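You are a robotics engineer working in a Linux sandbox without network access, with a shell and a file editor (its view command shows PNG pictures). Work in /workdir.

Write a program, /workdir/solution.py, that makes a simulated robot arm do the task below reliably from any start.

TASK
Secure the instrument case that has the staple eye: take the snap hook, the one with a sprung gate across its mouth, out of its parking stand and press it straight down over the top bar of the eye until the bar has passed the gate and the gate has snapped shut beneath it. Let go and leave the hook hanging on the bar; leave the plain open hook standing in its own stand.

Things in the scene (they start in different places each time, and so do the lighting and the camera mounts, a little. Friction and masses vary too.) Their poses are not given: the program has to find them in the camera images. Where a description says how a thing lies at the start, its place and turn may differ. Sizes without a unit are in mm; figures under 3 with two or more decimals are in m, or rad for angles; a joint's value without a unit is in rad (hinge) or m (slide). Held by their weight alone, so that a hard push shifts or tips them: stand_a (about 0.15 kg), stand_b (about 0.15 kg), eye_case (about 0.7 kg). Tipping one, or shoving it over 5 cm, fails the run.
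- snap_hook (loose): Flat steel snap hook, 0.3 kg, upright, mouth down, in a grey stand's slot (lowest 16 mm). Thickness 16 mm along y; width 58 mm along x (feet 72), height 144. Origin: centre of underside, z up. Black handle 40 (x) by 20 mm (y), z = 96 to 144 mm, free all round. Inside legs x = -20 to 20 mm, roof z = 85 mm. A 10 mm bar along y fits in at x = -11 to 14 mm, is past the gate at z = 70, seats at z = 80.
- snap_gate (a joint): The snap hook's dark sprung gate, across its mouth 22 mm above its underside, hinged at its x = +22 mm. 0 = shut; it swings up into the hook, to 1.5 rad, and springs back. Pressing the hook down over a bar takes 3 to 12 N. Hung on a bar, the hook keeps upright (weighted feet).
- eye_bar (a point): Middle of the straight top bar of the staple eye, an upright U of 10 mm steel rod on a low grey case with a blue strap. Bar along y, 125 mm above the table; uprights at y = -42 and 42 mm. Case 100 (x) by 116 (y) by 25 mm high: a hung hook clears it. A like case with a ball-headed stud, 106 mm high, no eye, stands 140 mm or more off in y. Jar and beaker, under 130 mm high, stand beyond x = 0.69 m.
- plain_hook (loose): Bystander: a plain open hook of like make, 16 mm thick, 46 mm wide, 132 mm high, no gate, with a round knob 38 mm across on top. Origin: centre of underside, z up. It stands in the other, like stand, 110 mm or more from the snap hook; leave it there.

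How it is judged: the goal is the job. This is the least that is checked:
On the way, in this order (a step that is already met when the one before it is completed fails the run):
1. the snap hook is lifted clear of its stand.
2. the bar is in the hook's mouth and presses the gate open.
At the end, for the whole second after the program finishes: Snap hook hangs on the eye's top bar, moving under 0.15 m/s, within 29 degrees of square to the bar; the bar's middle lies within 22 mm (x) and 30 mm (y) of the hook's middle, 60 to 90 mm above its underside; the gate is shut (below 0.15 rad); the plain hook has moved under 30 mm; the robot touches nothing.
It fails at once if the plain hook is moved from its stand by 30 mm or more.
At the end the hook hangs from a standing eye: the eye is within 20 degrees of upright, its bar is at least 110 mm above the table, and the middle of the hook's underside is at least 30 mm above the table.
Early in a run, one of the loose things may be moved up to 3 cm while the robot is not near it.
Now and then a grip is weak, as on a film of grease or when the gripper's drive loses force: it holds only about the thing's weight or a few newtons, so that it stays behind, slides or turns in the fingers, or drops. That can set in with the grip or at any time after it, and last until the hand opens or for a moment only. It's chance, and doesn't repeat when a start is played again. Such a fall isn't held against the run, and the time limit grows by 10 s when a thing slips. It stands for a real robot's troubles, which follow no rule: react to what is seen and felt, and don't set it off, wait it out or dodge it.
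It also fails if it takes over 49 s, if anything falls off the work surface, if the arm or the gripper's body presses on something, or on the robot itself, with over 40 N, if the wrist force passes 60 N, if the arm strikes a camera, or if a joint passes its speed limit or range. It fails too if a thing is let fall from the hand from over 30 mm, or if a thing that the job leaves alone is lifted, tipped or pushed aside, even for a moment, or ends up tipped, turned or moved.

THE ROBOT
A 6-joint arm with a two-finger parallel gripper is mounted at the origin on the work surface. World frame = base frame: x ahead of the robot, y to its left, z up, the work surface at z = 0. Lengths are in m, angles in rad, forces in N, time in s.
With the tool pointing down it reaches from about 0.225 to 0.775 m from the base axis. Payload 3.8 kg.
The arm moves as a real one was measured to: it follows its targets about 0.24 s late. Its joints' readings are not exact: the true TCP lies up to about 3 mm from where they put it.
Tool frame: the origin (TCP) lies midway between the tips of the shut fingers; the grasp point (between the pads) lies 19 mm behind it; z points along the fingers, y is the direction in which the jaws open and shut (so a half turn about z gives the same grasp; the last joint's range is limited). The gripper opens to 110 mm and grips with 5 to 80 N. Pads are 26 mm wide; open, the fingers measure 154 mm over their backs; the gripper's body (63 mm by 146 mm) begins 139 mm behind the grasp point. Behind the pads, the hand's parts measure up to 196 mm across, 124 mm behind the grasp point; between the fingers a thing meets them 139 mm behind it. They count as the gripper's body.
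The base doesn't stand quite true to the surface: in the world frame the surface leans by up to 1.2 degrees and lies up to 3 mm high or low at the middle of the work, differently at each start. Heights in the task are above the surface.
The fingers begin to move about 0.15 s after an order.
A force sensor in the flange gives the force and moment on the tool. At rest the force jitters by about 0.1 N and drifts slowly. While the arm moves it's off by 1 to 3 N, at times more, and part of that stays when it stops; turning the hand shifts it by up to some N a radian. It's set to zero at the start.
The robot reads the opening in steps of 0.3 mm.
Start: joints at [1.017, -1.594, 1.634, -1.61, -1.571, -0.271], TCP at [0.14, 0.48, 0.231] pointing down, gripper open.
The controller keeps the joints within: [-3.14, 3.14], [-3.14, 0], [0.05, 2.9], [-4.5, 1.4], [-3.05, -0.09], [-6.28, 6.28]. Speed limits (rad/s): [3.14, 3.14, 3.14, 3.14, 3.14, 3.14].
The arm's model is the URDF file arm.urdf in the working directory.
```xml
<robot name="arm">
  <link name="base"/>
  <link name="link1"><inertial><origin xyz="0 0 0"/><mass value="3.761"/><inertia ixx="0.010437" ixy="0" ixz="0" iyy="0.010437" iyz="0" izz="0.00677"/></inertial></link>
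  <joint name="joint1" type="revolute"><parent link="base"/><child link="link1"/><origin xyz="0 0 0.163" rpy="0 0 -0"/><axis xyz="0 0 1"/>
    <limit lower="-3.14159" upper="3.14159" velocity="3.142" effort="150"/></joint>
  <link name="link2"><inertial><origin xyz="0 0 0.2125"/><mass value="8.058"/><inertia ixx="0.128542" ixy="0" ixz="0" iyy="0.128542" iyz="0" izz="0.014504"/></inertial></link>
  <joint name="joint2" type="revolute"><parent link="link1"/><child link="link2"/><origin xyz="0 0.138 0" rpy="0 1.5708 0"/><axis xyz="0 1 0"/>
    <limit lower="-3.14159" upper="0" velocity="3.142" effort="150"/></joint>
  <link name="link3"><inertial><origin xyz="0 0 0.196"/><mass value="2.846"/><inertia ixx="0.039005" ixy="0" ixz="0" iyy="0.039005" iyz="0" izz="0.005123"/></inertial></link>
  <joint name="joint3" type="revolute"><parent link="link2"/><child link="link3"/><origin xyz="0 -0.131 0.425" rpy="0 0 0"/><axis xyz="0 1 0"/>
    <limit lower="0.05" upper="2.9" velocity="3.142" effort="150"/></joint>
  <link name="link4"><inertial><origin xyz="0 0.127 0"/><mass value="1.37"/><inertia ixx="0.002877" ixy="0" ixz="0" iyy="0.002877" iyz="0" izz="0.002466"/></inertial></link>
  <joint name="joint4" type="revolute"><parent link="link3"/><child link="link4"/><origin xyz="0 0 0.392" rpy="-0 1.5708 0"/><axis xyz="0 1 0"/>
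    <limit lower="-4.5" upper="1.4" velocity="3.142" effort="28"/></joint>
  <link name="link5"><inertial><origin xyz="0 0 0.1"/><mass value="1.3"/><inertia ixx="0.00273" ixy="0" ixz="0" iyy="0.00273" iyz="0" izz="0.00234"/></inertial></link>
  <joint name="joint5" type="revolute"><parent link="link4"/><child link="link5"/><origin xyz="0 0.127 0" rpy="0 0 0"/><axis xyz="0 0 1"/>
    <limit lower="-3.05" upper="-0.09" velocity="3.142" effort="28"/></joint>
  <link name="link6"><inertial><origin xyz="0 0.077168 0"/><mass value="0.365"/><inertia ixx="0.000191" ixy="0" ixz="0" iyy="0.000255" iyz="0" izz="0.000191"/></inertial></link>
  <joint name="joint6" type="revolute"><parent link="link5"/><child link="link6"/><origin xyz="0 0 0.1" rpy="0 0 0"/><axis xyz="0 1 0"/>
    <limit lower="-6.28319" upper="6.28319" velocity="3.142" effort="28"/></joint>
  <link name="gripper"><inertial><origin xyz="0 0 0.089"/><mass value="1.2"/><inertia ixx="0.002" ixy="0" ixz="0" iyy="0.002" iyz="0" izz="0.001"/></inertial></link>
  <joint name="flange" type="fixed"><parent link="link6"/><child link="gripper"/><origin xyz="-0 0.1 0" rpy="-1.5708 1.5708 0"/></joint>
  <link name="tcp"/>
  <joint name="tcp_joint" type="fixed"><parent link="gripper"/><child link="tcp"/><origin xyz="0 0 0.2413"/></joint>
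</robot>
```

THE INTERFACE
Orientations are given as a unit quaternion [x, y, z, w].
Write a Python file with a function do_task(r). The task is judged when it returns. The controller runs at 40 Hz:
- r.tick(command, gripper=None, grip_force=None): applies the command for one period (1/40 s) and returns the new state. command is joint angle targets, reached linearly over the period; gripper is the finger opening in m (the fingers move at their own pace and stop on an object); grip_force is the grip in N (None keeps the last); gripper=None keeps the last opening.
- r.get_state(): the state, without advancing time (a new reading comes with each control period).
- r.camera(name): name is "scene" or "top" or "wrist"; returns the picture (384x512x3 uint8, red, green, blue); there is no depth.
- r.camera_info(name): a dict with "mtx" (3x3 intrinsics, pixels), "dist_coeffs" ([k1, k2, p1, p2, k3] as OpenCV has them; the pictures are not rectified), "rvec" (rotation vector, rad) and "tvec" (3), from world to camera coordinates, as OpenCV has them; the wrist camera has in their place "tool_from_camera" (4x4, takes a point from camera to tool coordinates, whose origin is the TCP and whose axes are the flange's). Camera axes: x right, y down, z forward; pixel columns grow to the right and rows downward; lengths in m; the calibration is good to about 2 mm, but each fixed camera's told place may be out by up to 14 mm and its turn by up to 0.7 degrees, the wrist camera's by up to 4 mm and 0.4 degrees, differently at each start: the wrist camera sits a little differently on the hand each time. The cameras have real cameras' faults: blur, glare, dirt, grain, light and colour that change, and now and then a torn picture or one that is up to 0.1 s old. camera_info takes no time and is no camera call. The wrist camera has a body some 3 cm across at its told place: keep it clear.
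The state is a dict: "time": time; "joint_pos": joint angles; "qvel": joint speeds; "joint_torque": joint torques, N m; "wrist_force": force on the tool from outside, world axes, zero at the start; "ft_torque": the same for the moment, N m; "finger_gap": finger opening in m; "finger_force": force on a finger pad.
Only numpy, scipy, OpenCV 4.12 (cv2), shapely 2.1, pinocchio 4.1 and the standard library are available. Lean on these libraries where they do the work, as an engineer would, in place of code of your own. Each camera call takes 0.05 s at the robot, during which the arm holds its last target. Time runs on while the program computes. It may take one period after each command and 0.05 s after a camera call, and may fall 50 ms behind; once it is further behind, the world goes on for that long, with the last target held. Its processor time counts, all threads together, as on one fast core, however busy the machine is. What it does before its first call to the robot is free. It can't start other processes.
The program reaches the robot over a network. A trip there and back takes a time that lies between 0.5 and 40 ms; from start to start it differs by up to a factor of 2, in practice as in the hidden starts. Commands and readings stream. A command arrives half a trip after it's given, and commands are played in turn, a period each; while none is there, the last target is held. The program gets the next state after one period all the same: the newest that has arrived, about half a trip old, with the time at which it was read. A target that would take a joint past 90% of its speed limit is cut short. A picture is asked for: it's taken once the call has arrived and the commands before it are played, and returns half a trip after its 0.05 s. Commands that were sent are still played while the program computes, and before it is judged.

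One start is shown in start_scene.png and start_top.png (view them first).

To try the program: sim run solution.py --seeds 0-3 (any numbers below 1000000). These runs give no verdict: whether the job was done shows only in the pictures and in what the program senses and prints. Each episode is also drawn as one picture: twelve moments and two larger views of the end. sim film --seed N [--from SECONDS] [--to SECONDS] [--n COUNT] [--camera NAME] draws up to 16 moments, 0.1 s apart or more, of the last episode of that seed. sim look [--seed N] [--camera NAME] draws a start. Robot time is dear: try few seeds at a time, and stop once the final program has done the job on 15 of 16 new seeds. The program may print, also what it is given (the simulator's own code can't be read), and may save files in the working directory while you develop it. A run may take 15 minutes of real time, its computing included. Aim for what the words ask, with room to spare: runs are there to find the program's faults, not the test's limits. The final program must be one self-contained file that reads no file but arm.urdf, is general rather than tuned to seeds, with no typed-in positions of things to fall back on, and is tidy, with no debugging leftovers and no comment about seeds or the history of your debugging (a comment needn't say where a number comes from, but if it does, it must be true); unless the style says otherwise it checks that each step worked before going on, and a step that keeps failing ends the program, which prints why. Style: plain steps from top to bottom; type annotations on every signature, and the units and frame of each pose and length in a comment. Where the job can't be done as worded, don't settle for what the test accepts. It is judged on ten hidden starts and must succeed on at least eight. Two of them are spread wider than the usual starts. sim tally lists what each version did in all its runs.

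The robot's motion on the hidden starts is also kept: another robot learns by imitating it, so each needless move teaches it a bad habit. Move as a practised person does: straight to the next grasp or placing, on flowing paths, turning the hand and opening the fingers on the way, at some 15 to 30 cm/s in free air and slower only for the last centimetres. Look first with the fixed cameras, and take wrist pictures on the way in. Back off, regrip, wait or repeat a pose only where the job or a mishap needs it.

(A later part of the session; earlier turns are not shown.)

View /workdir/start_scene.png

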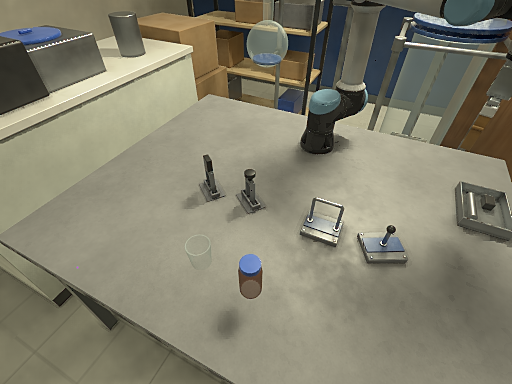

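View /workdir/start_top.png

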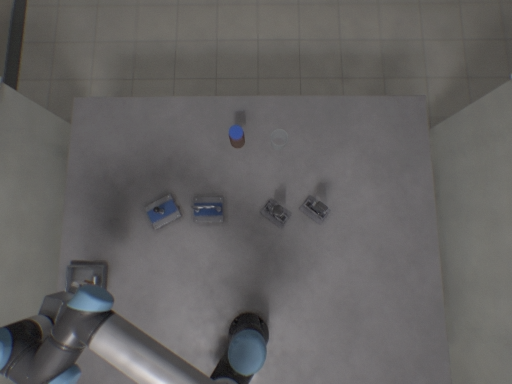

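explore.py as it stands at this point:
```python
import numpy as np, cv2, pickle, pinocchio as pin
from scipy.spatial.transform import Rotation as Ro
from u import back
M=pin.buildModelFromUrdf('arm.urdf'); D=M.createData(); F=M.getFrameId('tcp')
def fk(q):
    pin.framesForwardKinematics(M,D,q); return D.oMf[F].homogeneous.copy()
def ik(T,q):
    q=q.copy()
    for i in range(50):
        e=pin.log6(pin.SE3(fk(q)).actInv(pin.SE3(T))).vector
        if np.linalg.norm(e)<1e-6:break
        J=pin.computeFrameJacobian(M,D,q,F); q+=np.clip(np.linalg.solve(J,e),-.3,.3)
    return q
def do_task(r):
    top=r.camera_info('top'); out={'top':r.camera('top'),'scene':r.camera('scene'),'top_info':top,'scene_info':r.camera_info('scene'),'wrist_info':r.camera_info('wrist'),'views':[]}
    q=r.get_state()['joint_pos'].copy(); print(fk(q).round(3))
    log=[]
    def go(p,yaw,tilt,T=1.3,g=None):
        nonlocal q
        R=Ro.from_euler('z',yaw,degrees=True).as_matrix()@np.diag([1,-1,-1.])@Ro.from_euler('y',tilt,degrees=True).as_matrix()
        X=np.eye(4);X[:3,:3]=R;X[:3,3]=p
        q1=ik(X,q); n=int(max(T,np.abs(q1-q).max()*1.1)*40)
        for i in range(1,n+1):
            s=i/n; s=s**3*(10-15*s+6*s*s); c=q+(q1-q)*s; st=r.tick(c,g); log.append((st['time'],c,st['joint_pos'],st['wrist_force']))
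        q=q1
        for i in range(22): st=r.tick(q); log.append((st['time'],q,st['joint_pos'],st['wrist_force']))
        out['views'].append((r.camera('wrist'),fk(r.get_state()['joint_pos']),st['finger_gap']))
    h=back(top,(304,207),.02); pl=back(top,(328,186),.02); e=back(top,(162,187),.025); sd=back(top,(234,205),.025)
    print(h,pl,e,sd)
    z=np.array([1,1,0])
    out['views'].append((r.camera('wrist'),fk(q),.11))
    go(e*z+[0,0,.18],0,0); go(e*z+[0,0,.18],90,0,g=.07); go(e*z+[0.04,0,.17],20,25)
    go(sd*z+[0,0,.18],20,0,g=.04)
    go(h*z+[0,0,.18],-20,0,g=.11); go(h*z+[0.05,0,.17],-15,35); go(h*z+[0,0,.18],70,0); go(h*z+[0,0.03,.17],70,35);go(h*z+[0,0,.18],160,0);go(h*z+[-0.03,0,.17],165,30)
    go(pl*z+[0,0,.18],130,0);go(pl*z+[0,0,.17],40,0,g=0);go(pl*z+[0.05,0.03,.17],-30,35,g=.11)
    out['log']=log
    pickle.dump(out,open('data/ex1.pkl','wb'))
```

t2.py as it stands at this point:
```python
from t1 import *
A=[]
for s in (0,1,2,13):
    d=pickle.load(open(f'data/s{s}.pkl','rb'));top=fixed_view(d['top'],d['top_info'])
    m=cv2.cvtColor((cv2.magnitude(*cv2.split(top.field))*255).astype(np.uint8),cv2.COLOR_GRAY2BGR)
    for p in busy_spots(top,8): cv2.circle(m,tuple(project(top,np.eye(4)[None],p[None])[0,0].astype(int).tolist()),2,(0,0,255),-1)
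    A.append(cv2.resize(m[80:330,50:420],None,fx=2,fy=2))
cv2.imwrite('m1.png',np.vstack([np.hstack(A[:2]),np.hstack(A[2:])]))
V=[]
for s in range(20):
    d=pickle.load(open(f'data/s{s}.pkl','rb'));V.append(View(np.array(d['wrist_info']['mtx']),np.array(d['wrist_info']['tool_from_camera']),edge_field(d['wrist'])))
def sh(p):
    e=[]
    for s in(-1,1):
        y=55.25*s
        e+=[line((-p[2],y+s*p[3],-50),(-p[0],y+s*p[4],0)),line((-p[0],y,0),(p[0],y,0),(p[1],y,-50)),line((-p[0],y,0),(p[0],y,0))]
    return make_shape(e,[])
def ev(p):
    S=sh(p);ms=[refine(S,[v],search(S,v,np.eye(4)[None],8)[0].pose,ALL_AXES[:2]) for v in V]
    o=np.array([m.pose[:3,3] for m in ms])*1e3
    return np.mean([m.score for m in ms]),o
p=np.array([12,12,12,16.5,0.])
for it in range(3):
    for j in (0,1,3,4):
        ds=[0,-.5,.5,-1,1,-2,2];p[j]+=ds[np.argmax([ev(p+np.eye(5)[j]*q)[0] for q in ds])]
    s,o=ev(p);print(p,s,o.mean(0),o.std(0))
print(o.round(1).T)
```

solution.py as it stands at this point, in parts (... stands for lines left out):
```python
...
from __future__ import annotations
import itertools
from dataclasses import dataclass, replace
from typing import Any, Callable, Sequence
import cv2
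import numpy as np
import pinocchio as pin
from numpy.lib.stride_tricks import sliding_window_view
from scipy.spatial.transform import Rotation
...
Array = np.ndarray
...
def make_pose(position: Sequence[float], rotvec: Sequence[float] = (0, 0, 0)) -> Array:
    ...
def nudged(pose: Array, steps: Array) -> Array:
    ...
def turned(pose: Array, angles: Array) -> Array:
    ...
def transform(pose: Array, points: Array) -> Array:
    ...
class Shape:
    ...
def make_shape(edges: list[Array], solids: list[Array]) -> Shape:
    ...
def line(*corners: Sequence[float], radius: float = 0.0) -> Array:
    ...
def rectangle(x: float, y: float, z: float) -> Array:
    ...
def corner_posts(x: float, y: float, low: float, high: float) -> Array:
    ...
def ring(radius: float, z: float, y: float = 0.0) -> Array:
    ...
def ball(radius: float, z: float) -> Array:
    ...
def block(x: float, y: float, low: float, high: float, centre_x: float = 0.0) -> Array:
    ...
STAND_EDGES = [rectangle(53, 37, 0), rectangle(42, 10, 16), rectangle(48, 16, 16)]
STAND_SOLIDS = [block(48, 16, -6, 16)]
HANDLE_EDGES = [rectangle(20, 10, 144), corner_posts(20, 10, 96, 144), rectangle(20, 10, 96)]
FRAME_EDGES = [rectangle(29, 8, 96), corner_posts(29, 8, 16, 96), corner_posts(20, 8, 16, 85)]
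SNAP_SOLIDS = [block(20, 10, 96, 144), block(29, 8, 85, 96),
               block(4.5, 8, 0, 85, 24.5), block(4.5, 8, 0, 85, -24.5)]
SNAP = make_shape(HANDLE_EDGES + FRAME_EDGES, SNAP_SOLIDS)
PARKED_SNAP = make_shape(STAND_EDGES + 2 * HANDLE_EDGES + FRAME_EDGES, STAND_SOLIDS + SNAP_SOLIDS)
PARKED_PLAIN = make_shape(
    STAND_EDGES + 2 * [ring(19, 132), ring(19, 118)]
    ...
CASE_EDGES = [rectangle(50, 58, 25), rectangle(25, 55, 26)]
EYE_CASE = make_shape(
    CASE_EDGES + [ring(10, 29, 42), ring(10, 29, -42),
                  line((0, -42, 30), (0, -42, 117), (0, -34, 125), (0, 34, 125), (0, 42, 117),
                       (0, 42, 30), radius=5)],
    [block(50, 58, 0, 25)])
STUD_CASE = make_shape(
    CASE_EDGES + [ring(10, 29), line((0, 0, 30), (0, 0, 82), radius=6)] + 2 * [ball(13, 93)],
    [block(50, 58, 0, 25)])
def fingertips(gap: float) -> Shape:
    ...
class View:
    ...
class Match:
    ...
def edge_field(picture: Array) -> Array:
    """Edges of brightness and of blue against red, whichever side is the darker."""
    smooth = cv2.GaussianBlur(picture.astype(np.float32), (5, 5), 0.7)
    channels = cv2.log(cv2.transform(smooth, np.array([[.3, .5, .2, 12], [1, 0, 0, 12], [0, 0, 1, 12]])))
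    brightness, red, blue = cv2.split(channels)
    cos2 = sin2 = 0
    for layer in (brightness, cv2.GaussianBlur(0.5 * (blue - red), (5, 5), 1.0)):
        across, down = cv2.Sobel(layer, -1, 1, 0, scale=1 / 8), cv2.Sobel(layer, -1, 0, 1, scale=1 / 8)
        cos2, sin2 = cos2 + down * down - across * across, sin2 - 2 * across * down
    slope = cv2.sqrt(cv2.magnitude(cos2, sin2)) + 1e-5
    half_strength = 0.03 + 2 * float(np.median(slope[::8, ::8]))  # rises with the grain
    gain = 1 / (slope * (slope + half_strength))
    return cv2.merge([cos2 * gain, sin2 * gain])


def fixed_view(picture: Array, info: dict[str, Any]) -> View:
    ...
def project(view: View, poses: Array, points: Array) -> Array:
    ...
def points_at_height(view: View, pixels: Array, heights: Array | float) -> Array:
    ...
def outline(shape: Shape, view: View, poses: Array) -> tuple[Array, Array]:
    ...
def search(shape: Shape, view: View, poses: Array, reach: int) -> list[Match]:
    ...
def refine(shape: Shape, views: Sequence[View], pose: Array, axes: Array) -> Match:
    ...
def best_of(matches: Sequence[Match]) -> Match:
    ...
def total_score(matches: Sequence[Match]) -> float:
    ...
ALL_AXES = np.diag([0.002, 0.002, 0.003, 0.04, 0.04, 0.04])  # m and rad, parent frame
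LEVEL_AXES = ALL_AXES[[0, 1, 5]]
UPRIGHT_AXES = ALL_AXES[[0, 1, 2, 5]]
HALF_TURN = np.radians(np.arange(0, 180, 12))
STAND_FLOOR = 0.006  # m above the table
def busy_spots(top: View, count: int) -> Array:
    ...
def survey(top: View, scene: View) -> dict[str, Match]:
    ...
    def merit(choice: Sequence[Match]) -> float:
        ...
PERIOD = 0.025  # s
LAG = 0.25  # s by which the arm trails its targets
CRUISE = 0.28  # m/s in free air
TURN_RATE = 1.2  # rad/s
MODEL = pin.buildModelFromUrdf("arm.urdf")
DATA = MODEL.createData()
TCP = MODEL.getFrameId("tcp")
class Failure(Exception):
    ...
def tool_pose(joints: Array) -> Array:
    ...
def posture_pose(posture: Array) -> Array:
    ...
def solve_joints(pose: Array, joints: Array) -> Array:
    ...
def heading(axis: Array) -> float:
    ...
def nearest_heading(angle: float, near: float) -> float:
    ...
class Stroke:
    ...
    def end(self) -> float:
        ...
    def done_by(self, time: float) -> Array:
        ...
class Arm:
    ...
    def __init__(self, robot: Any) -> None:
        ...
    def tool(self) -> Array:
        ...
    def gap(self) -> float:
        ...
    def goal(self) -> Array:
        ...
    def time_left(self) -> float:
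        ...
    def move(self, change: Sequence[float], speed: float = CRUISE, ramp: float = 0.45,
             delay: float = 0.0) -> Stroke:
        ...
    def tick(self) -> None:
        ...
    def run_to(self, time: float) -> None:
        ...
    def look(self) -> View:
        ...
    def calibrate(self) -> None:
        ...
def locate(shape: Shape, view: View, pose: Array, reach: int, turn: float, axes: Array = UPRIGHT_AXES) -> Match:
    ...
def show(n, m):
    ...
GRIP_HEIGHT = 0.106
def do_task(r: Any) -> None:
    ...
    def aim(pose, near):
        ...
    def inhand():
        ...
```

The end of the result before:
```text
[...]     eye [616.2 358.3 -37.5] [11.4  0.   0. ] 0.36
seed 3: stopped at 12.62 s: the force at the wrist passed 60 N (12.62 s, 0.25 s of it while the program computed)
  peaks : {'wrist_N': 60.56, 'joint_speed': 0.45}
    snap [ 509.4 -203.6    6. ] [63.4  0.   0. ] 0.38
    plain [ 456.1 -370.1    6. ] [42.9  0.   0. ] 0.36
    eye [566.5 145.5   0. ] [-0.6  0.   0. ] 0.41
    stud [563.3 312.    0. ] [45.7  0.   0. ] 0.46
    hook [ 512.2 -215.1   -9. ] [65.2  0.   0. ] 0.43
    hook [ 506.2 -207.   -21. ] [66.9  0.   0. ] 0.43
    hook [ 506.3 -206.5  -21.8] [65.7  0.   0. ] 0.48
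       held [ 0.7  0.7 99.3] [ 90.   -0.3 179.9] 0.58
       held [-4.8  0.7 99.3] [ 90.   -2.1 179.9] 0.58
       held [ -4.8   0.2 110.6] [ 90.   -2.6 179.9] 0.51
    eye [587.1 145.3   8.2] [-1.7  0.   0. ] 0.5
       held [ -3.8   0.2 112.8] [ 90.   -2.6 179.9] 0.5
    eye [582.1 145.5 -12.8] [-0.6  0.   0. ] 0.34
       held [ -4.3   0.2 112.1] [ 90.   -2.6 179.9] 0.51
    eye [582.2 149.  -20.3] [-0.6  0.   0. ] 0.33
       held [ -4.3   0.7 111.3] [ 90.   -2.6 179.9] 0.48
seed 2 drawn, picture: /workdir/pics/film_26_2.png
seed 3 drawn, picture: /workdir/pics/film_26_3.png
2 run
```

```bash
cd /workdir; cat > vw.py <<'E'
import os; os.environ['OPENBLAS_NUM_THREADS']='1'
from solution import *
import pickle,sys
np.set_printoptions(suppress=True,linewidth=160)
def load(s): return pickle.load(open(f'data/r{s}.pkl','rb'))
def crop(p,k=4,box=(190,120,315,250)):
    c=p[box[1]:box[3],box[0]:box[2],::-1].astype(np.float32); c=(c/np.percentile(c,99.5))**0.8*255
    return cv2.resize(np.clip(c,0,255).astype(np.uint8),None,fx=k,fy=k,interpolation=cv2.INTER_CUBIC)
def grid(A,n):
    A=A+[A[0]*0]*(-len(A)%n); return np.vstack([np.hstack(A[i:i+n]) for i in range(0,len(A),n)])
def trace(d,t0,t1,st=2):
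    for c,g,f,s in d['ticks'][::st]:
        if t0<=s['time']<=t1: print(f"{s['time']:.2f}",(tool_pose(s['joint_pos'])[:3,3]*1e3).round(1),round(tool_pose(c)[2,3]*1e3,1),s['wrist_force'].round(1),s['ft_torque'].round(2),round(s['finger_gap']*1e3,1),round(s['finger_force'],1))
def draw(im,view,shape,pose,k,off,col):
    p,w=outline(shape,view,pose[None]);u=project(view,pose[None],p)[0][w[0].any(1)]
    for x in u: cv2.circle(im,tuple(((x-off+.5)*k).astype(int).tolist()),1,col,-1)
E
python -c "
from vw import *
A=[]
for s in (2,3):
    d=load(s)
    A+=[crop(p[1],3) for p in d['pics'][3:]]+[crop(p[1],3)*0 for p in d['pics'][:1]]
    print([(round(p[2]['time'],3),round(p[3]['time'],3)) for p in d['pics']])
cv2.imwrite('m1.png',grid(A,5))
trace(d,4.6,7.4,3);trace(d,9.5,13,2)
"
```

View /workdir/m1.png

View /workdir/pics/film_26_3.png

```text
[(0.0, 0.05), (0.05, 0.1), (0.1, 0.158), (3.5, 3.55), (4.3, 4.35), (4.75, 4.8), (6.075, 6.133), (6.733, 6.783), (9.333, 9.383), (9.933, 9.983), (10.383, 10.433)]
[(0.0, 0.05), (0.05, 0.108), (0.108, 0.158), (3.358, 3.417), (4.167, 4.217), (4.617, 4.667), (5.917, 5.975), (6.575, 6.625), (8.3, 8.358), (8.908, 8.958), (9.358, 9.417), (11.667, 11.717)]
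4.72 [ 508.3 -209.8  152.7] 131.2 [-2.7  0.5 -1. ] [ 0.04  0.05 -0.01] 79.9 0.0
4.79 [ 507.5 -208.7  145.5] 120.4 [-1.9 -0.2  0.1] [ 0.04  0.02 -0.  ] 79.9 0.0
4.87 [ 507.1 -208.   137.9] 107.0 [-2.4  0.5 -0.3] [ 0.02  0.05 -0.01] 79.9 0.0
4.94 [ 506.9 -207.7  128.7] 94.0 [-3.4 -0.4 -0.4] [-0.01  0.04 -0.01] 79.9 0.0
5.02 [ 506.8 -207.4  117.8] 86.3 [-1.7 -0.4 -0.7] [ 0.01  0.01 -0.02] 79.9 0.0
5.09 [ 506.7 -207.1  106.9] 84.3 [-2.4 -1.  -1. ] [-0.    0.02 -0.01] 79.9 0.0
5.17 [ 506.5 -206.9   98. ] 84.2 [-2.   0.1 -2.4] [ 0.02  0.02 -0.01] 79.9 0.0
5.24 [ 506.4 -206.7   92.1] 84.2 [-2.1  0.  -0.8] [0.01 0.03 0.  ] 79.9 0.0
5.32 [ 506.3 -206.6   88.6] 84.2 [-2.  -0.9  0. ] [ 0.    0.01 -0.03] 70.7 0.0
5.39 [ 506.5 -206.8   86.9] 84.2 [-2.3  0.9 14.3] [0.35 0.16 0.01] 55.1 39.9
5.47 [ 507.2 -207.1   86.8] 84.2 [-3.2  1.5 20.3] [0.54 0.52 0.05] 55.1 39.9
5.54 [ 507.4 -207.2   86.7] 84.2 [-3.1  1.6 23.5] [0.68 0.6  0.07] 55.1 40.0
5.62 [ 507.6 -207.3   86.7] 84.2 [-3.1  1.9 25.2] [0.78 0.61 0.08] 55.1 40.0
5.69 [ 507.7 -207.3   86.6] 84.2 [-3.2  2.1 25.8] [0.87 0.57 0.08] 55.1 40.0
5.77 [ 507.7 -207.3   86.6] 84.2 [-3.3  2.3 27.4] [0.87 0.61 0.07] 55.1 40.0
5.84 [ 507.7 -207.3   86.6] 84.2 [-3.   1.8 27.3] [0.86 0.6  0.08] 55.1 40.0
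5.92 [ 507.8 -207.3   86.6] 84.2 [-3.1  2.  27.4] [0.88 0.61 0.1 ] 55.1 40.0
6.05 [ 507.8 -207.3   86.6] 84.7 [-3.1  2.1 27.7] [0.88 0.61 0.08] 55.1 40.0
6.12 [ 507.7 -207.3   86.6] 87.3 [-3.1  2.2 26.1] [0.83 0.6  0.09] 55.1 40.0
6.20 [ 507.5 -207.2   86.8] 93.5 [-2.8  0.9 17. ] [0.54 0.46 0.07] 55.1 40.0
6.28 [ 506.5 -206.6   87.5] 103.8 [-2.1 -0.4 -6.1] [0.1 0.  0. ] 55.1 40.0
6.35 [ 506.  -206.2   90.7] 117.7 [-3.   0.8 -6.9] [ 0.07  0.11 -0.  ] 55.1 40.0
6.42 [ 506.  -206.3   97.7] 133.7 [-1.9 -1.  -6.1] [-0.03 -0.1  -0.  ] 55.1 40.0
6.50 [ 506.2 -206.4  107.9] 150.2 [-2.4  0.3 -5.5] [ 0.04 -0.02 -0.02] 55.1 40.0
6.58 [ 506.4 -206.6  120.6] 166.7 [-2.   0.1 -5.2] [ 0.02  0.   -0.01] 55.1 40.0
6.70 [ 506.8 -206.9  143.8] 183.2 [-1.8  0.1 -4.6] [-0.   -0.05  0.  ] 55.1 40.0
6.78 [ 506.7 -206.8  156.1] 199.7 [-2.3 -0.  -5.1] [ 0.02  0.01 -0.03] 55.1 40.0
6.85 [ 506.7 -206.8  169.6] 216.2 [-2.5 -0.5 -5.9] [ 0.01 -0.02 -0.  ] 55.1 40.0
6.92 [ 506.8 -206.8  184.2] 232.3 [-2.4 -0.3 -5.6] [ 0.03  0.01 -0.02] 55.1 40.0
7.00 [ 506.9 -206.9  199.6] 246.3 [-2.3 -0.4 -4.2] [-0.01 -0.03 -0.02] 55.1 40.0
7.08 [ 507.  -206.5  215. ] 256.6 [-2.7 -1.3 -4.1] [-0.07 -0.   -0.01] 55.1 40.0
7.15 [ 507.3 -205.1  229.4] 262.9 [-1.2 -0.6 -5.2] [-0.11  0.01 -0.  ] 55.1 40.0
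7.22 [ 507.8 -201.8  241.5] 265.6 [-1.4 -1.1 -4.2] [-0.17  0.01 -0.02] 55.1 40.0
7.30 [ 508.8 -195.8  250.8] 266.0 [-2.8 -1.2 -4.7] [-0.2   0.04 -0.  ] 55.1 40.0
7.38 [ 510.2 -186.7  257.1] 266.0 [-3.  -1.8 -3.4] [-0.23  0.04 -0.02] 55.1 40.0
9.52 [583.  145.4 265.6] 265.7 [-0.3 -0.3 -4.4] [ 0.01 -0.02  0.01] 37.5 48.8
9.57 [582.7 145.5 265.6] 265.2 [ 0.1 -0.4 -4.1] [-0.   -0.03  0.01] 37.5 48.8
9.62 [582.5 145.5 265.5] 264.2 [-0.2 -0.5 -4.1] [-0.   -0.02  0.  ] 37.5 48.8
9.67 [582.3 145.7 265.3] 262.7 [-0.1 -0.3 -4.2] [-0.02 -0.03 -0.  ] 37.5 48.8
9.72 [582.2 146.  265. ] 260.7 [-0.1 -0.5 -3.8] [-0.02 -0.02  0.01] 37.5 48.8
9.77 [582.2 146.4 264.3] 258.2 [-0.  -0.3 -3.6] [-0.01 -0.03  0.  ] 37.5 48.8
9.82 [582.1 146.9 263.2] 255.5 [ 0.2 -0.1 -4.2] [ 0.   -0.04 -0.  ] 37.5 48.8
9.87 [582.1 147.4 261.8] 252.5 [-0.7 -0.  -4.2] [ 0.03 -0.03  0.  ] 37.5 48.8
9.92 [582.1 147.8 260. ] 249.5 [-0.7 -0.1 -3.8] [ 0.03 -0.04 -0.01] 37.5 48.8
9.97 [582.1 148.2 258. ] 246.5 [-0.6 -0.8 -4.2] [ 0.02 -0.03 -0.  ] 37.5 48.8
10.02 [582.1 148.4 255.6] 243.5 [-0.2  0.8 -4.1] [ 0.02 -0.03 -0.  ] 37.5 48.8
10.07 [582.1 148.6 253. ] 240.5 [-0.5  0.6 -5. ] [ 0.04 -0.02 -0.01] 37.5 48.8
10.12 [582.1 148.7 250.3] 237.5 [-0.9 -0.2 -4.2] [ 0.01 -0.03 -0.01] 37.5 48.8
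10.17 [582.1 148.8 247.5] 234.5 [-0.2 -0.  -4.1] [ 0.02 -0.03 -0.02] 37.5 48.8
10.22 [582.1 148.9 244.6] 231.5 [-0.5 -0.6 -4.7] [ 0.02 -0.02 -0.01] 37.5 48.8
10.27 [582.1 148.9 241.7] 228.5 [-0.2 -0.9 -4.4] [-0.   -0.04 -0.  ] 37.5 48.8
10.32 [582.1 148.9 238.8] 225.5 [-0.8 -0.1 -4.7] [ 0.04 -0.03 -0.01] 37.5 48.8
10.37 [582.1 148.9 235.8] 222.5 [-1.7  0.2 -5. ] [ 0.02 -0.03 -0.01] 37.5 48.8
10.42 [582.1 148.9 232.8] 219.5 [-1.7 -0.2 -4.5] [ 0.01 -0.02 -0.01] 37.5 48.8
10.47 [582.1 149.  229.8] 216.5 [-1.3 -0.3 -4.2] [ 0.02 -0.02 -0.  ] 37.5 48.8
10.52 [582.1 149.  226.8] 213.5 [-0.5  0.1 -4.1] [ 0.   -0.03 -0.  ] 37.5 48.8
10.57 [582.1 149.  223.8] 210.5 [-0.8  0.2 -4.6] [ 0.01 -0.02 -0.  ] 37.5 48.8
10.62 [582.1 149.  220.9] 207.5 [-0.6 -0.9 -4.5] [ 0.01 -0.02  0.  ] 37.5 48.8
10.67 [582.1 149.  217.9] 204.5 [-0.3 -0.8 -4.5] [ 0.01 -0.02  0.  ] 37.5 48.8
10.72 [582.1 149.  214.9] 201.5 [ 0.2 -0.3 -4.9] [-0.   -0.04 -0.01] 37.5 48.8
10.77 [582.1 149.  211.9] 198.5 [-0.6 -0.3 -4.4] [ 0.02 -0.02 -0.  ] 37.5 48.8
10.82 [582.1 149.  208.9] 195.5 [-0.6  0.3 -3.9] [ 0.01 -0.03 -0.01] 37.5 48.8
10.87 [582.1 149.  205.9] 192.5 [ 0.  -0.7 -4.3] [-0.   -0.04 -0.  ] 37.5 48.8
10.92 [582.1 149.  202.9] 189.5 [-1.  -0.5 -4.1] [-0.   -0.04 -0.01] 37.5 48.8
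10.97 [582.2 149.  199.9] 186.5 [-0.4 -0.  -1.9] [-0.02  0.   -0.01] 37.5 48.8
11.02 [582.2 149.  197.1] 183.5 [ 0.3 -0.4 -1.1] [-0.02 -0.13 -0.  ] 37.5 48.8
11.07 [582.3 149.  194.2] 180.5 [ 0.5  0.1 -1.1] [ 0.01 -0.34 -0.01] 37.5 48.9
11.12 [582.4 149.  191.3] 177.5 [ 1.4  0.1 -0.3] [ 0.03 -0.55 -0.01] 37.5 48.9
11.17 [582.5 149.  188.4] 174.5 [ 1.1  0.2 -0.2] [ 0.03 -0.77 -0.01] 37.5 48.8
11.22 [582.6 148.9 185.4] 171.5 [ 1.6 -0.9  0.2] [ 0.02 -0.94 -0.01] 37.5 48.8
11.27 [582.7 148.9 182.5] 168.5 [ 1.4 -0.2 -1.3] [ 0.04 -0.93 -0.01] 37.5 48.8
11.32 [582.6 148.9 179.4] 165.5 [ 1.  -0.2 -1.5] [ 0.04 -0.83 -0.01] 37.5 48.8
11.37 [582.5 149.  176.4] 162.5 [ 1.3  0.3 -0.4] [ 0.03 -0.67 -0.01] 37.5 48.8
11.42 [582.5 149.  173.3] 159.5 [ 1.  -0.1 -2. ] [ 0.04 -0.59 -0.01] 37.5 48.8
11.47 [582.3 148.9 170.2] 156.5 [-1.5  0.1 -3.4] [0.02 0.19 0.05] 37.5 48.8
11.52 [582.2 149.  167. ] 153.5 [ 0.1 -0.  -2.5] [ 0.05 -0.07  0.01] 37.5 48.9
11.57 [582.  149.  163.9] 150.6 [-1.8  0.6 -4.5] [ 0.02  0.12 -0.01] 37.5 48.8
11.62 [582.  149.  160.8] 147.9 [-0.6 -0.4 -4. ] [ 0.01  0.14 -0.  ] 37.5 48.8
11.67 [582.  149.  157.9] 145.5 [-0.9 -0.4 -4.9] [-0.    0.2   0.01] 37.5 48.8
11.77 [581.9 149.  152.3] 143.6 [-1.3 -0.9 -4.4] [-0.01  0.18 -0.  ] 37.5 48.8
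11.82 [581.9 149.  150. ] 142.1 [-1.5 -0.4 -5.1] [-0.    0.21 -0.01] 37.5 48.8
11.87 [581.9 149.  148. ] 140.8 [-0.4 -0.1 -4.9] [-0.01  0.27  0.01] 37.5 48.8
11.92 [581.9 149.  146.2] 139.7 [-0.7  0.3 -4.4] [ 0.01  0.3  -0.  ] 37.5 48.8
11.97 [581.9 149.  144.6] 139.0 [-0.9 -0.4 -4.2] [-0.02  0.26  0.01] 37.5 48.8
12.02 [581.9 149.  143. ] 138.3 [-1.7 -0.1 -4.4] [-0.01  0.25 -0.02] 37.5 48.8
12.07 [581.9 149.  141.7] 137.7 [-1.5 -0.9 -4.6] [-0.    0.24  0.  ] 37.5 48.8
12.12 [582.  148.9 140.9] 137.1 [-4.1 -0.7  8.8] [-0.17  1.62  0.04] 37.5 49.2
12.17 [582.2 148.9 140.6] 136.5 [-5.1 -1.2 15.2] [-0.19  2.12  0.06] 37.5 49.5
12.22 [582.5 149.  140.4] 135.9 [-7.3 -1.3 21.6] [-0.23  2.68  0.05] 37.5 49.8
12.27 [582.7 149.  140.1] 135.3 [-8.2 -1.5 27.9] [-0.25  3.19  0.07] 37.5 50.1
12.32 [582.9 149.  139.9] 134.7 [-8.9 -1.6 32.3] [-0.28  3.58  0.06] 37.5 50.4
12.37 [583.1 149.  139.7] 134.1 [-10.5  -2.1  37.9] [-0.31  4.07  0.06] 37.5 50.7
12.42 [583.2 149.  139.5] 133.5 [-11.   -2.   42.1] [-0.35  4.43  0.09] 37.8 51.0
12.47 [583.4 149.  139.2] 132.9 [-12.3  -2.3  46.5] [-0.36  4.79  0.07] 37.8 51.3
12.52 [583.5 149.  139. ] 132.3 [-13.2  -1.9  51.1] [-0.37  5.19  0.09] 37.8 51.7
12.57 [583.7 149.  138.8] 131.7 [-13.7  -1.5  55.9] [-0.39  5.56  0.09] 37.8 52.0
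12.62 [583.9 149.  138.6] 131.1 [-14.4  -1.9  59.9] [-0.41  5.94  0.08] 37.8 52.3
```

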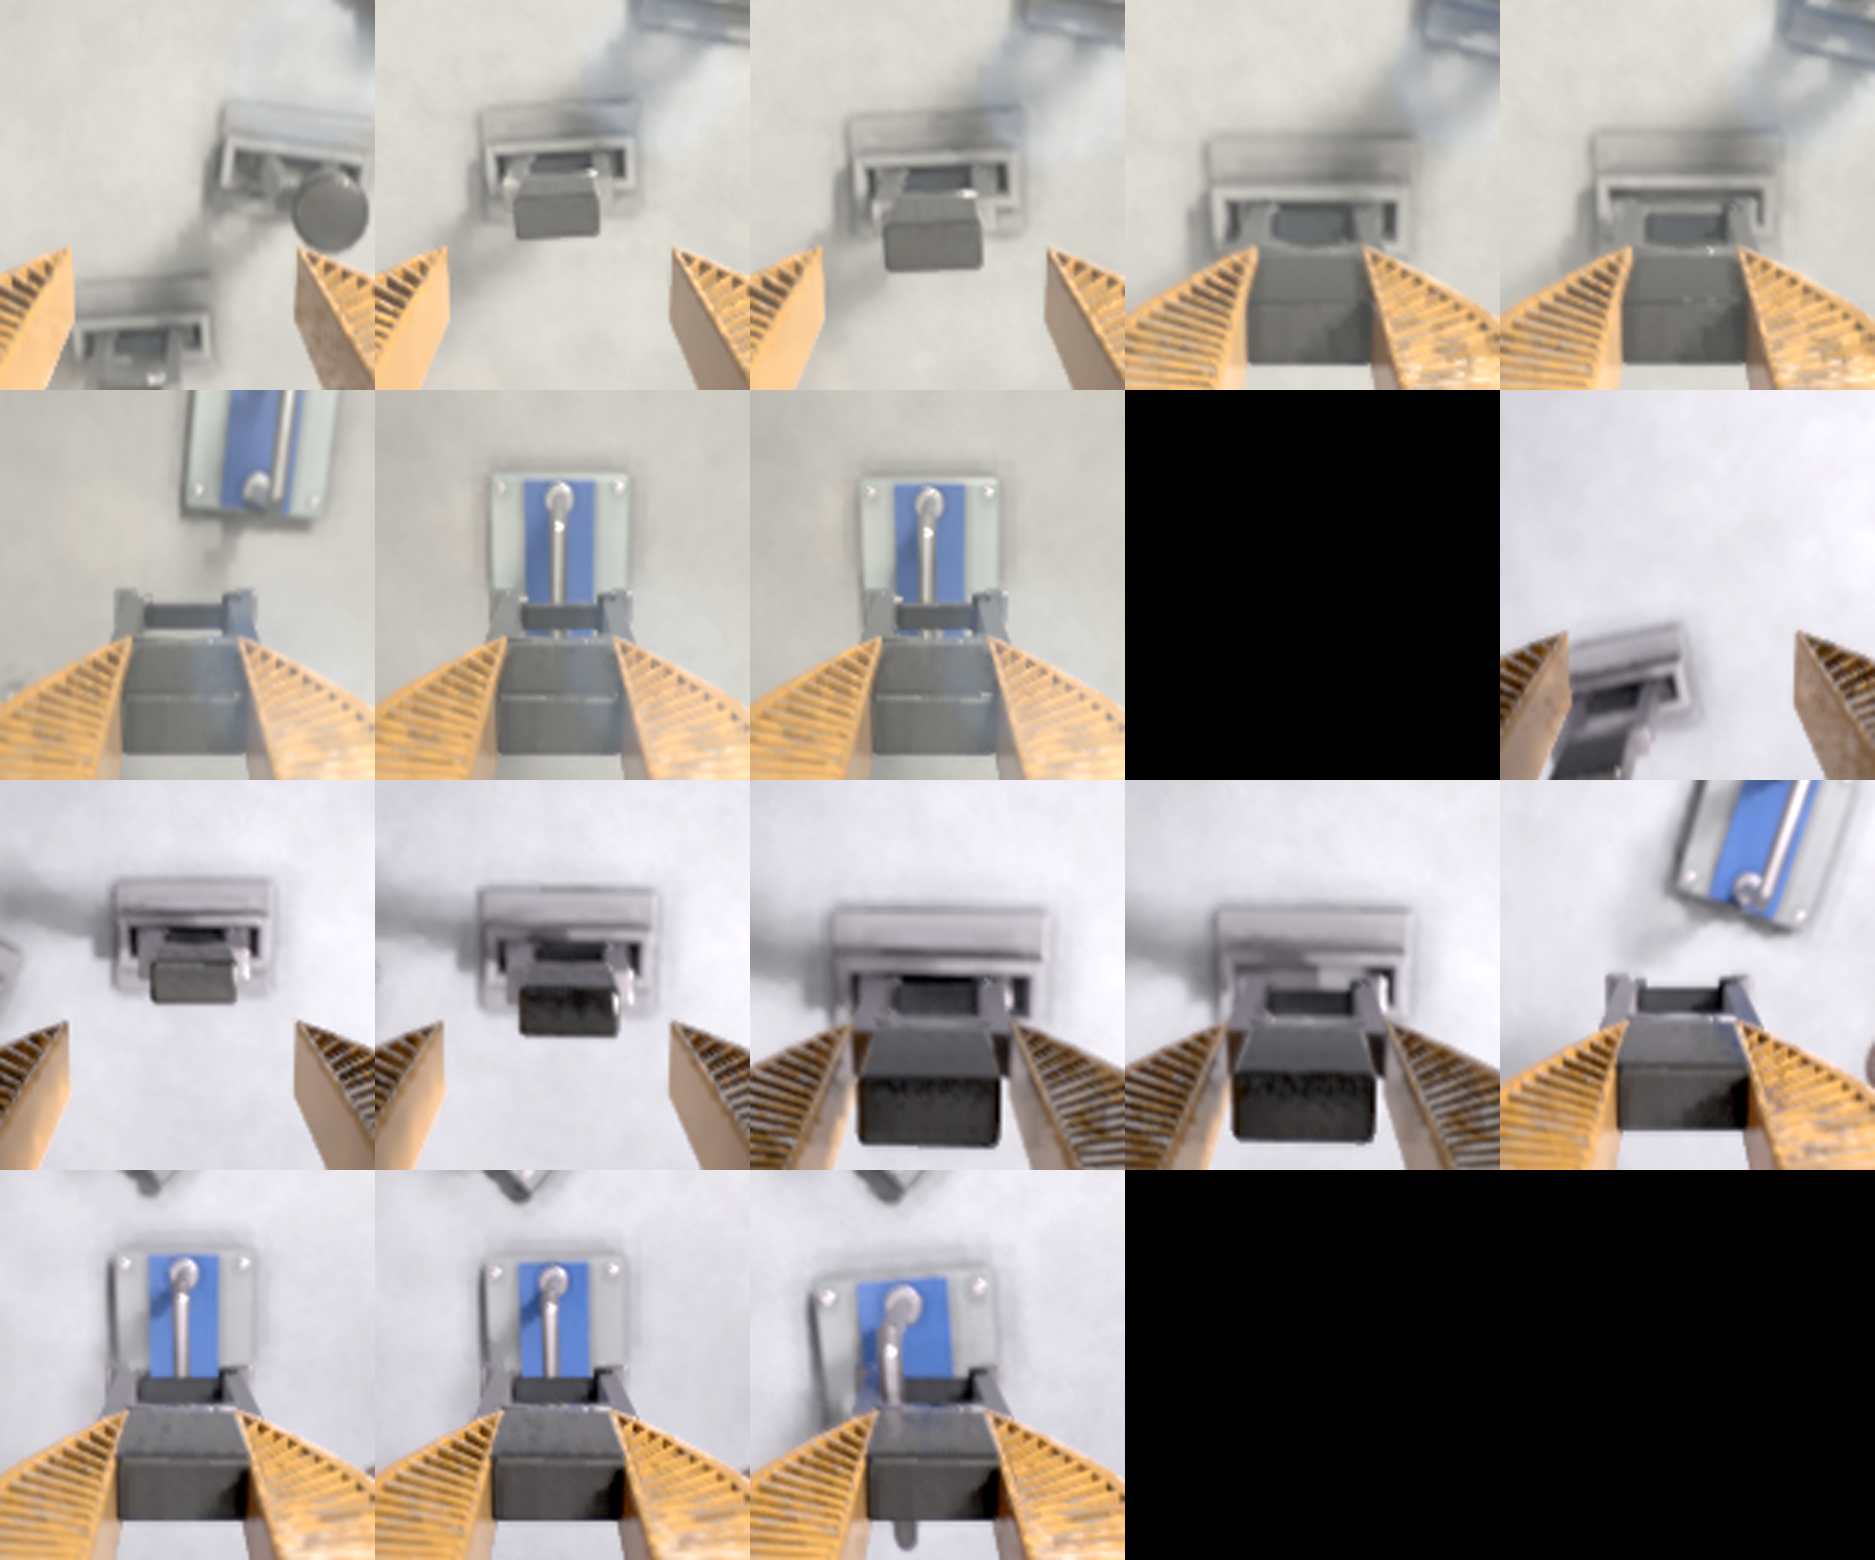

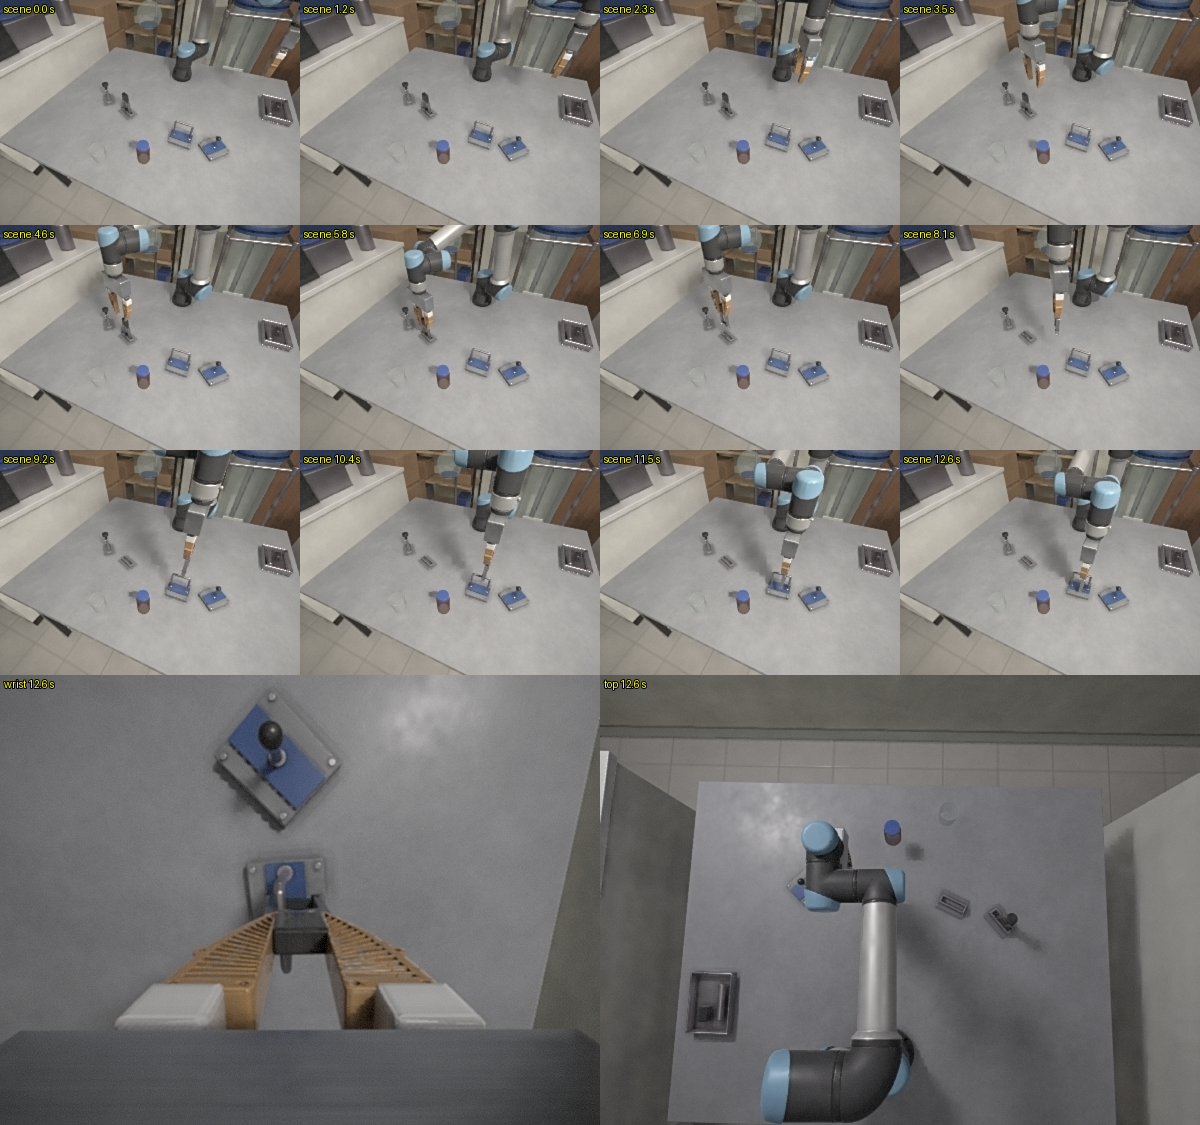

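```bash
cd /workdir; python - <<'E'
s=open('p_vision.py').read()
a=s.index('    smooth = cv2.GaussianBlur(picture');b=s.index('    slope =')
s=s[:a]+'''    mix = np.array([[0.3, 0.5, 0.2], [-0.5, 0.0, 0.5]])
    brightness, blueness = cv2.split(cv2.transform(picture.astype(np.float32), mix))
    cos2 = sin2 = 0
    for layer in (cv2.GaussianBlur(brightness, (5, 5), 0.6), cv2.GaussianBlur(blueness, (7, 7), 1.2)):
        across, down = cv2.Sobel(layer, -1, 1, 0, scale=1 / 8), cv2.Sobel(layer, -1, 0, 1, scale=1 / 8)
        cos2, sin2 = cos2 + down * down - across * across, sin2 - 2 * across * down
'''+s[b:]
s=s.replace("half_strength = 0.03 + 2 * float(np.median(slope[::8, ::8]))  # rises with the grain","""# The slope that counts half rises with the light nearby and with the grain.
    half_strength = 0.03 * cv2.blur(brightness, (25, 25)) + 0.3 + 2 * float(np.median(slope[::8, ::8]))""")
open('p_vision.py','w').write(s)
E
cat p_vision.py p_task.py > solution.py
cat > fit2.py <<'E'
from vw import *
d=pickle.load(open('data/ex1.pkl','rb'))
K=np.array(d['wrist_info']['mtx']);TC=np.array(d['wrist_info']['tool_from_camera'])
F=[edge_field(v[0]) for v in d['views']]
v=View(K,TC,F[0]);sh=fingertips(.1105);m=refine(sh,[v],search(sh,v,np.eye(4)[None],7)[0].pose,ALL_AXES[:2]);MT=np.linalg.inv(m.pose)@TC
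def views(idx,c): return [View(K,d['views'][i][1]@make_pose(c[:3]*1e-3,c[3:]*3e-3)@MT,F[i]) for i in idx]
P=dict(pa=50,pb=34,ph=0,wa=48,wb=16,wh=16,ia=42,ib=10,ha=20,hb=10,hz=96,sh=96,kz=118,psh=94,pl=15,sa=24,sb=55,ca=49,cb=57,bend=34,col=10,rod=5)
def st(p): return [rectangle(p['pa'],p['pb'],p['ph']),rectangle(p['ia'],p['ib'],p['wh']),rectangle(48,16,p['wh'])]
def snap(p): return make_shape(st(p)+2*[rectangle(p['ha'],p['hb'],144),corner_posts(p['ha'],p['hb'],p['hz'],144),rectangle(p['ha'],p['hb'],p['hz'])]+[rectangle(29,8,p['sh']),corner_posts(29,8,16,96),corner_posts(20,8,16,85)],STAND_SOLIDS+[block(p['ha'],p['hb'],p['hz'],144),block(29,8,85,p['sh'])]+SNAP_SOLIDS[2:])
def plain(p): return make_shape(st(p)+2*[ring(19,132),ring(19,p['kz'])]+[rectangle(23,8,p['psh']),corner_posts(23,8,16,p['psh']),corner_posts(p['pl'],8,16,82)],STAND_SOLIDS+[block(15,15,p['kz'],132),block(23,8,82,p['psh']),block(4,8,0,82,19),block(4,8,0,82,-19)])
def eye(p): return make_shape([rectangle(p['ca'],p['cb'],25),rectangle(p['sa'],p['sb'],26),ring(p['col'],29,42),ring(p['col'],29,-42),line((0,-42,30),(0,-42,83+p['bend']),(0,-p['bend'],125),(0,p['bend'],125),(0,42,83+p['bend']),(0,42,30),radius=p['rod'])],[block(p['ca'],p['cb'],0,25)])
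objs=[[snap,[5,6,7,8,9,10,12],make_pose([.472,-.24,.005],[0,0,np.radians(67.5)])],[plain,[7,9,11,12,13],make_pose([.547,-.333,.005],[0,0,np.radians(42)])],[eye,[1,2,3],make_pose([.586,.314,0],[0,0,np.radians(26)])]]
def ev(p,c,k=None,upd=False):
    t=0
    for o in objs:
        m=refine(o[0](p),views(o[1],c),o[2],UPRIGHT_AXES*.5);t+=m.score*len(o[1])
        if upd:o[2]=m.pose
    return t
c=np.zeros(6)
for it in range(3):
    ev(P,c,upd=True)
    for j in range(6):
        ds=[0,-1,1];c[j]+=ds[np.argmax([ev(P,c+np.eye(6)[j]*q)-.01*(c[j]+q)**2 for q in ds])]
    for k in P:
        if k in('wa','wb'):continue
        ds=[0,-1,1] if k not in('ph','hz','sh','kz','psh','wh') else [0,-3,3];P[k]+=ds[np.argmax([ev({**P,k:P[k]+q},c) for q in ds])]
    print(ev(P,c,upd=True),c,P,[o[2][:3,3]*1e3 for o in objs],flush=True)
for o in objs: print([round(refine(o[0](P),views([i],c),o[2],UPRIGHT_AXES).pose[2,3]*1e3,1) for i in o[1]])
E
time python fit2.py
```

```text
6.371505133807659 [-1.  0. -1.  0. -1.  0.] {'pa': 51, 'pb': 35, 'ph': 0, 'wa': 48, 'wb': 16, 'wh': 16, 'ia': 42, 'ib': 10, 'ha': 19, 'hb': 9, 'hz': 99, 'sh': 96, 'kz': 121, 'psh': 97, 'pl': 16, 'sa': 25, 'sb': 56, 'ca': 49, 'cb': 57, 'bend': 34, 'col': 10, 'rod': 4} [array([ 472.25, -240.5 ,    5.  ]), array([ 546.75 , -334.   ,    2.375]), array([585.25, 315.5 ,  -3.  ])]
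6.553580816835165 [-1.  0.  0.  0. -1.  0.] {'pa': 52, 'pb': 36, 'ph': 3, 'wa': 48, 'wb': 16, 'wh': 16, 'ia': 42, 'ib': 10, 'ha': 19, 'hb': 9, 'hz': 99, 'sh': 96, 'kz': 124, 'psh': 97, 'pl': 16, 'sa': 26, 'sb': 55, 'ca': 50, 'cb': 56, 'bend': 34, 'col': 10, 'rod': 4} [array([ 472.5  , -240.25 ,    4.625]), array([ 547.25, -334.25,    1.25]), array([585.75 , 315.75 ,  -4.125])]
6.643962882459164 [-1.  0.  0.  0. -1.  0.] {'pa': 53, 'pb': 37, 'ph': 6, 'wa': 48, 'wb': 16, 'wh': 16, 'ia': 42, 'ib': 10, 'ha': 19, 'hb': 9, 'hz': 99, 'sh': 96, 'kz': 127, 'psh': 97, 'pl': 16, 'sa': 25, 'sb': 54, 'ca': 51, 'cb': 56, 'bend': 34, 'col': 11, 'rod': 4} [array([ 472.25 , -240.25 ,    4.625]), array([ 547.   , -334.25 ,    1.625]), array([586.   , 316.   ,  -4.875])]
[np.float64(6.9), np.float64(5.4), np.float64(9.1), np.float64(5.4), np.float64(6.1), np.float64(-1.4), np.float64(4.6)]
[np.float64(0.9), np.float64(-0.6), np.float64(-0.6), np.float64(1.6), np.float64(-0.6)]
[np.float64(-2.6), np.float64(-4.9), np.float64(-3.4)]

real	0m40.427s
user	0m40.023s
sys	0m0.295s
```

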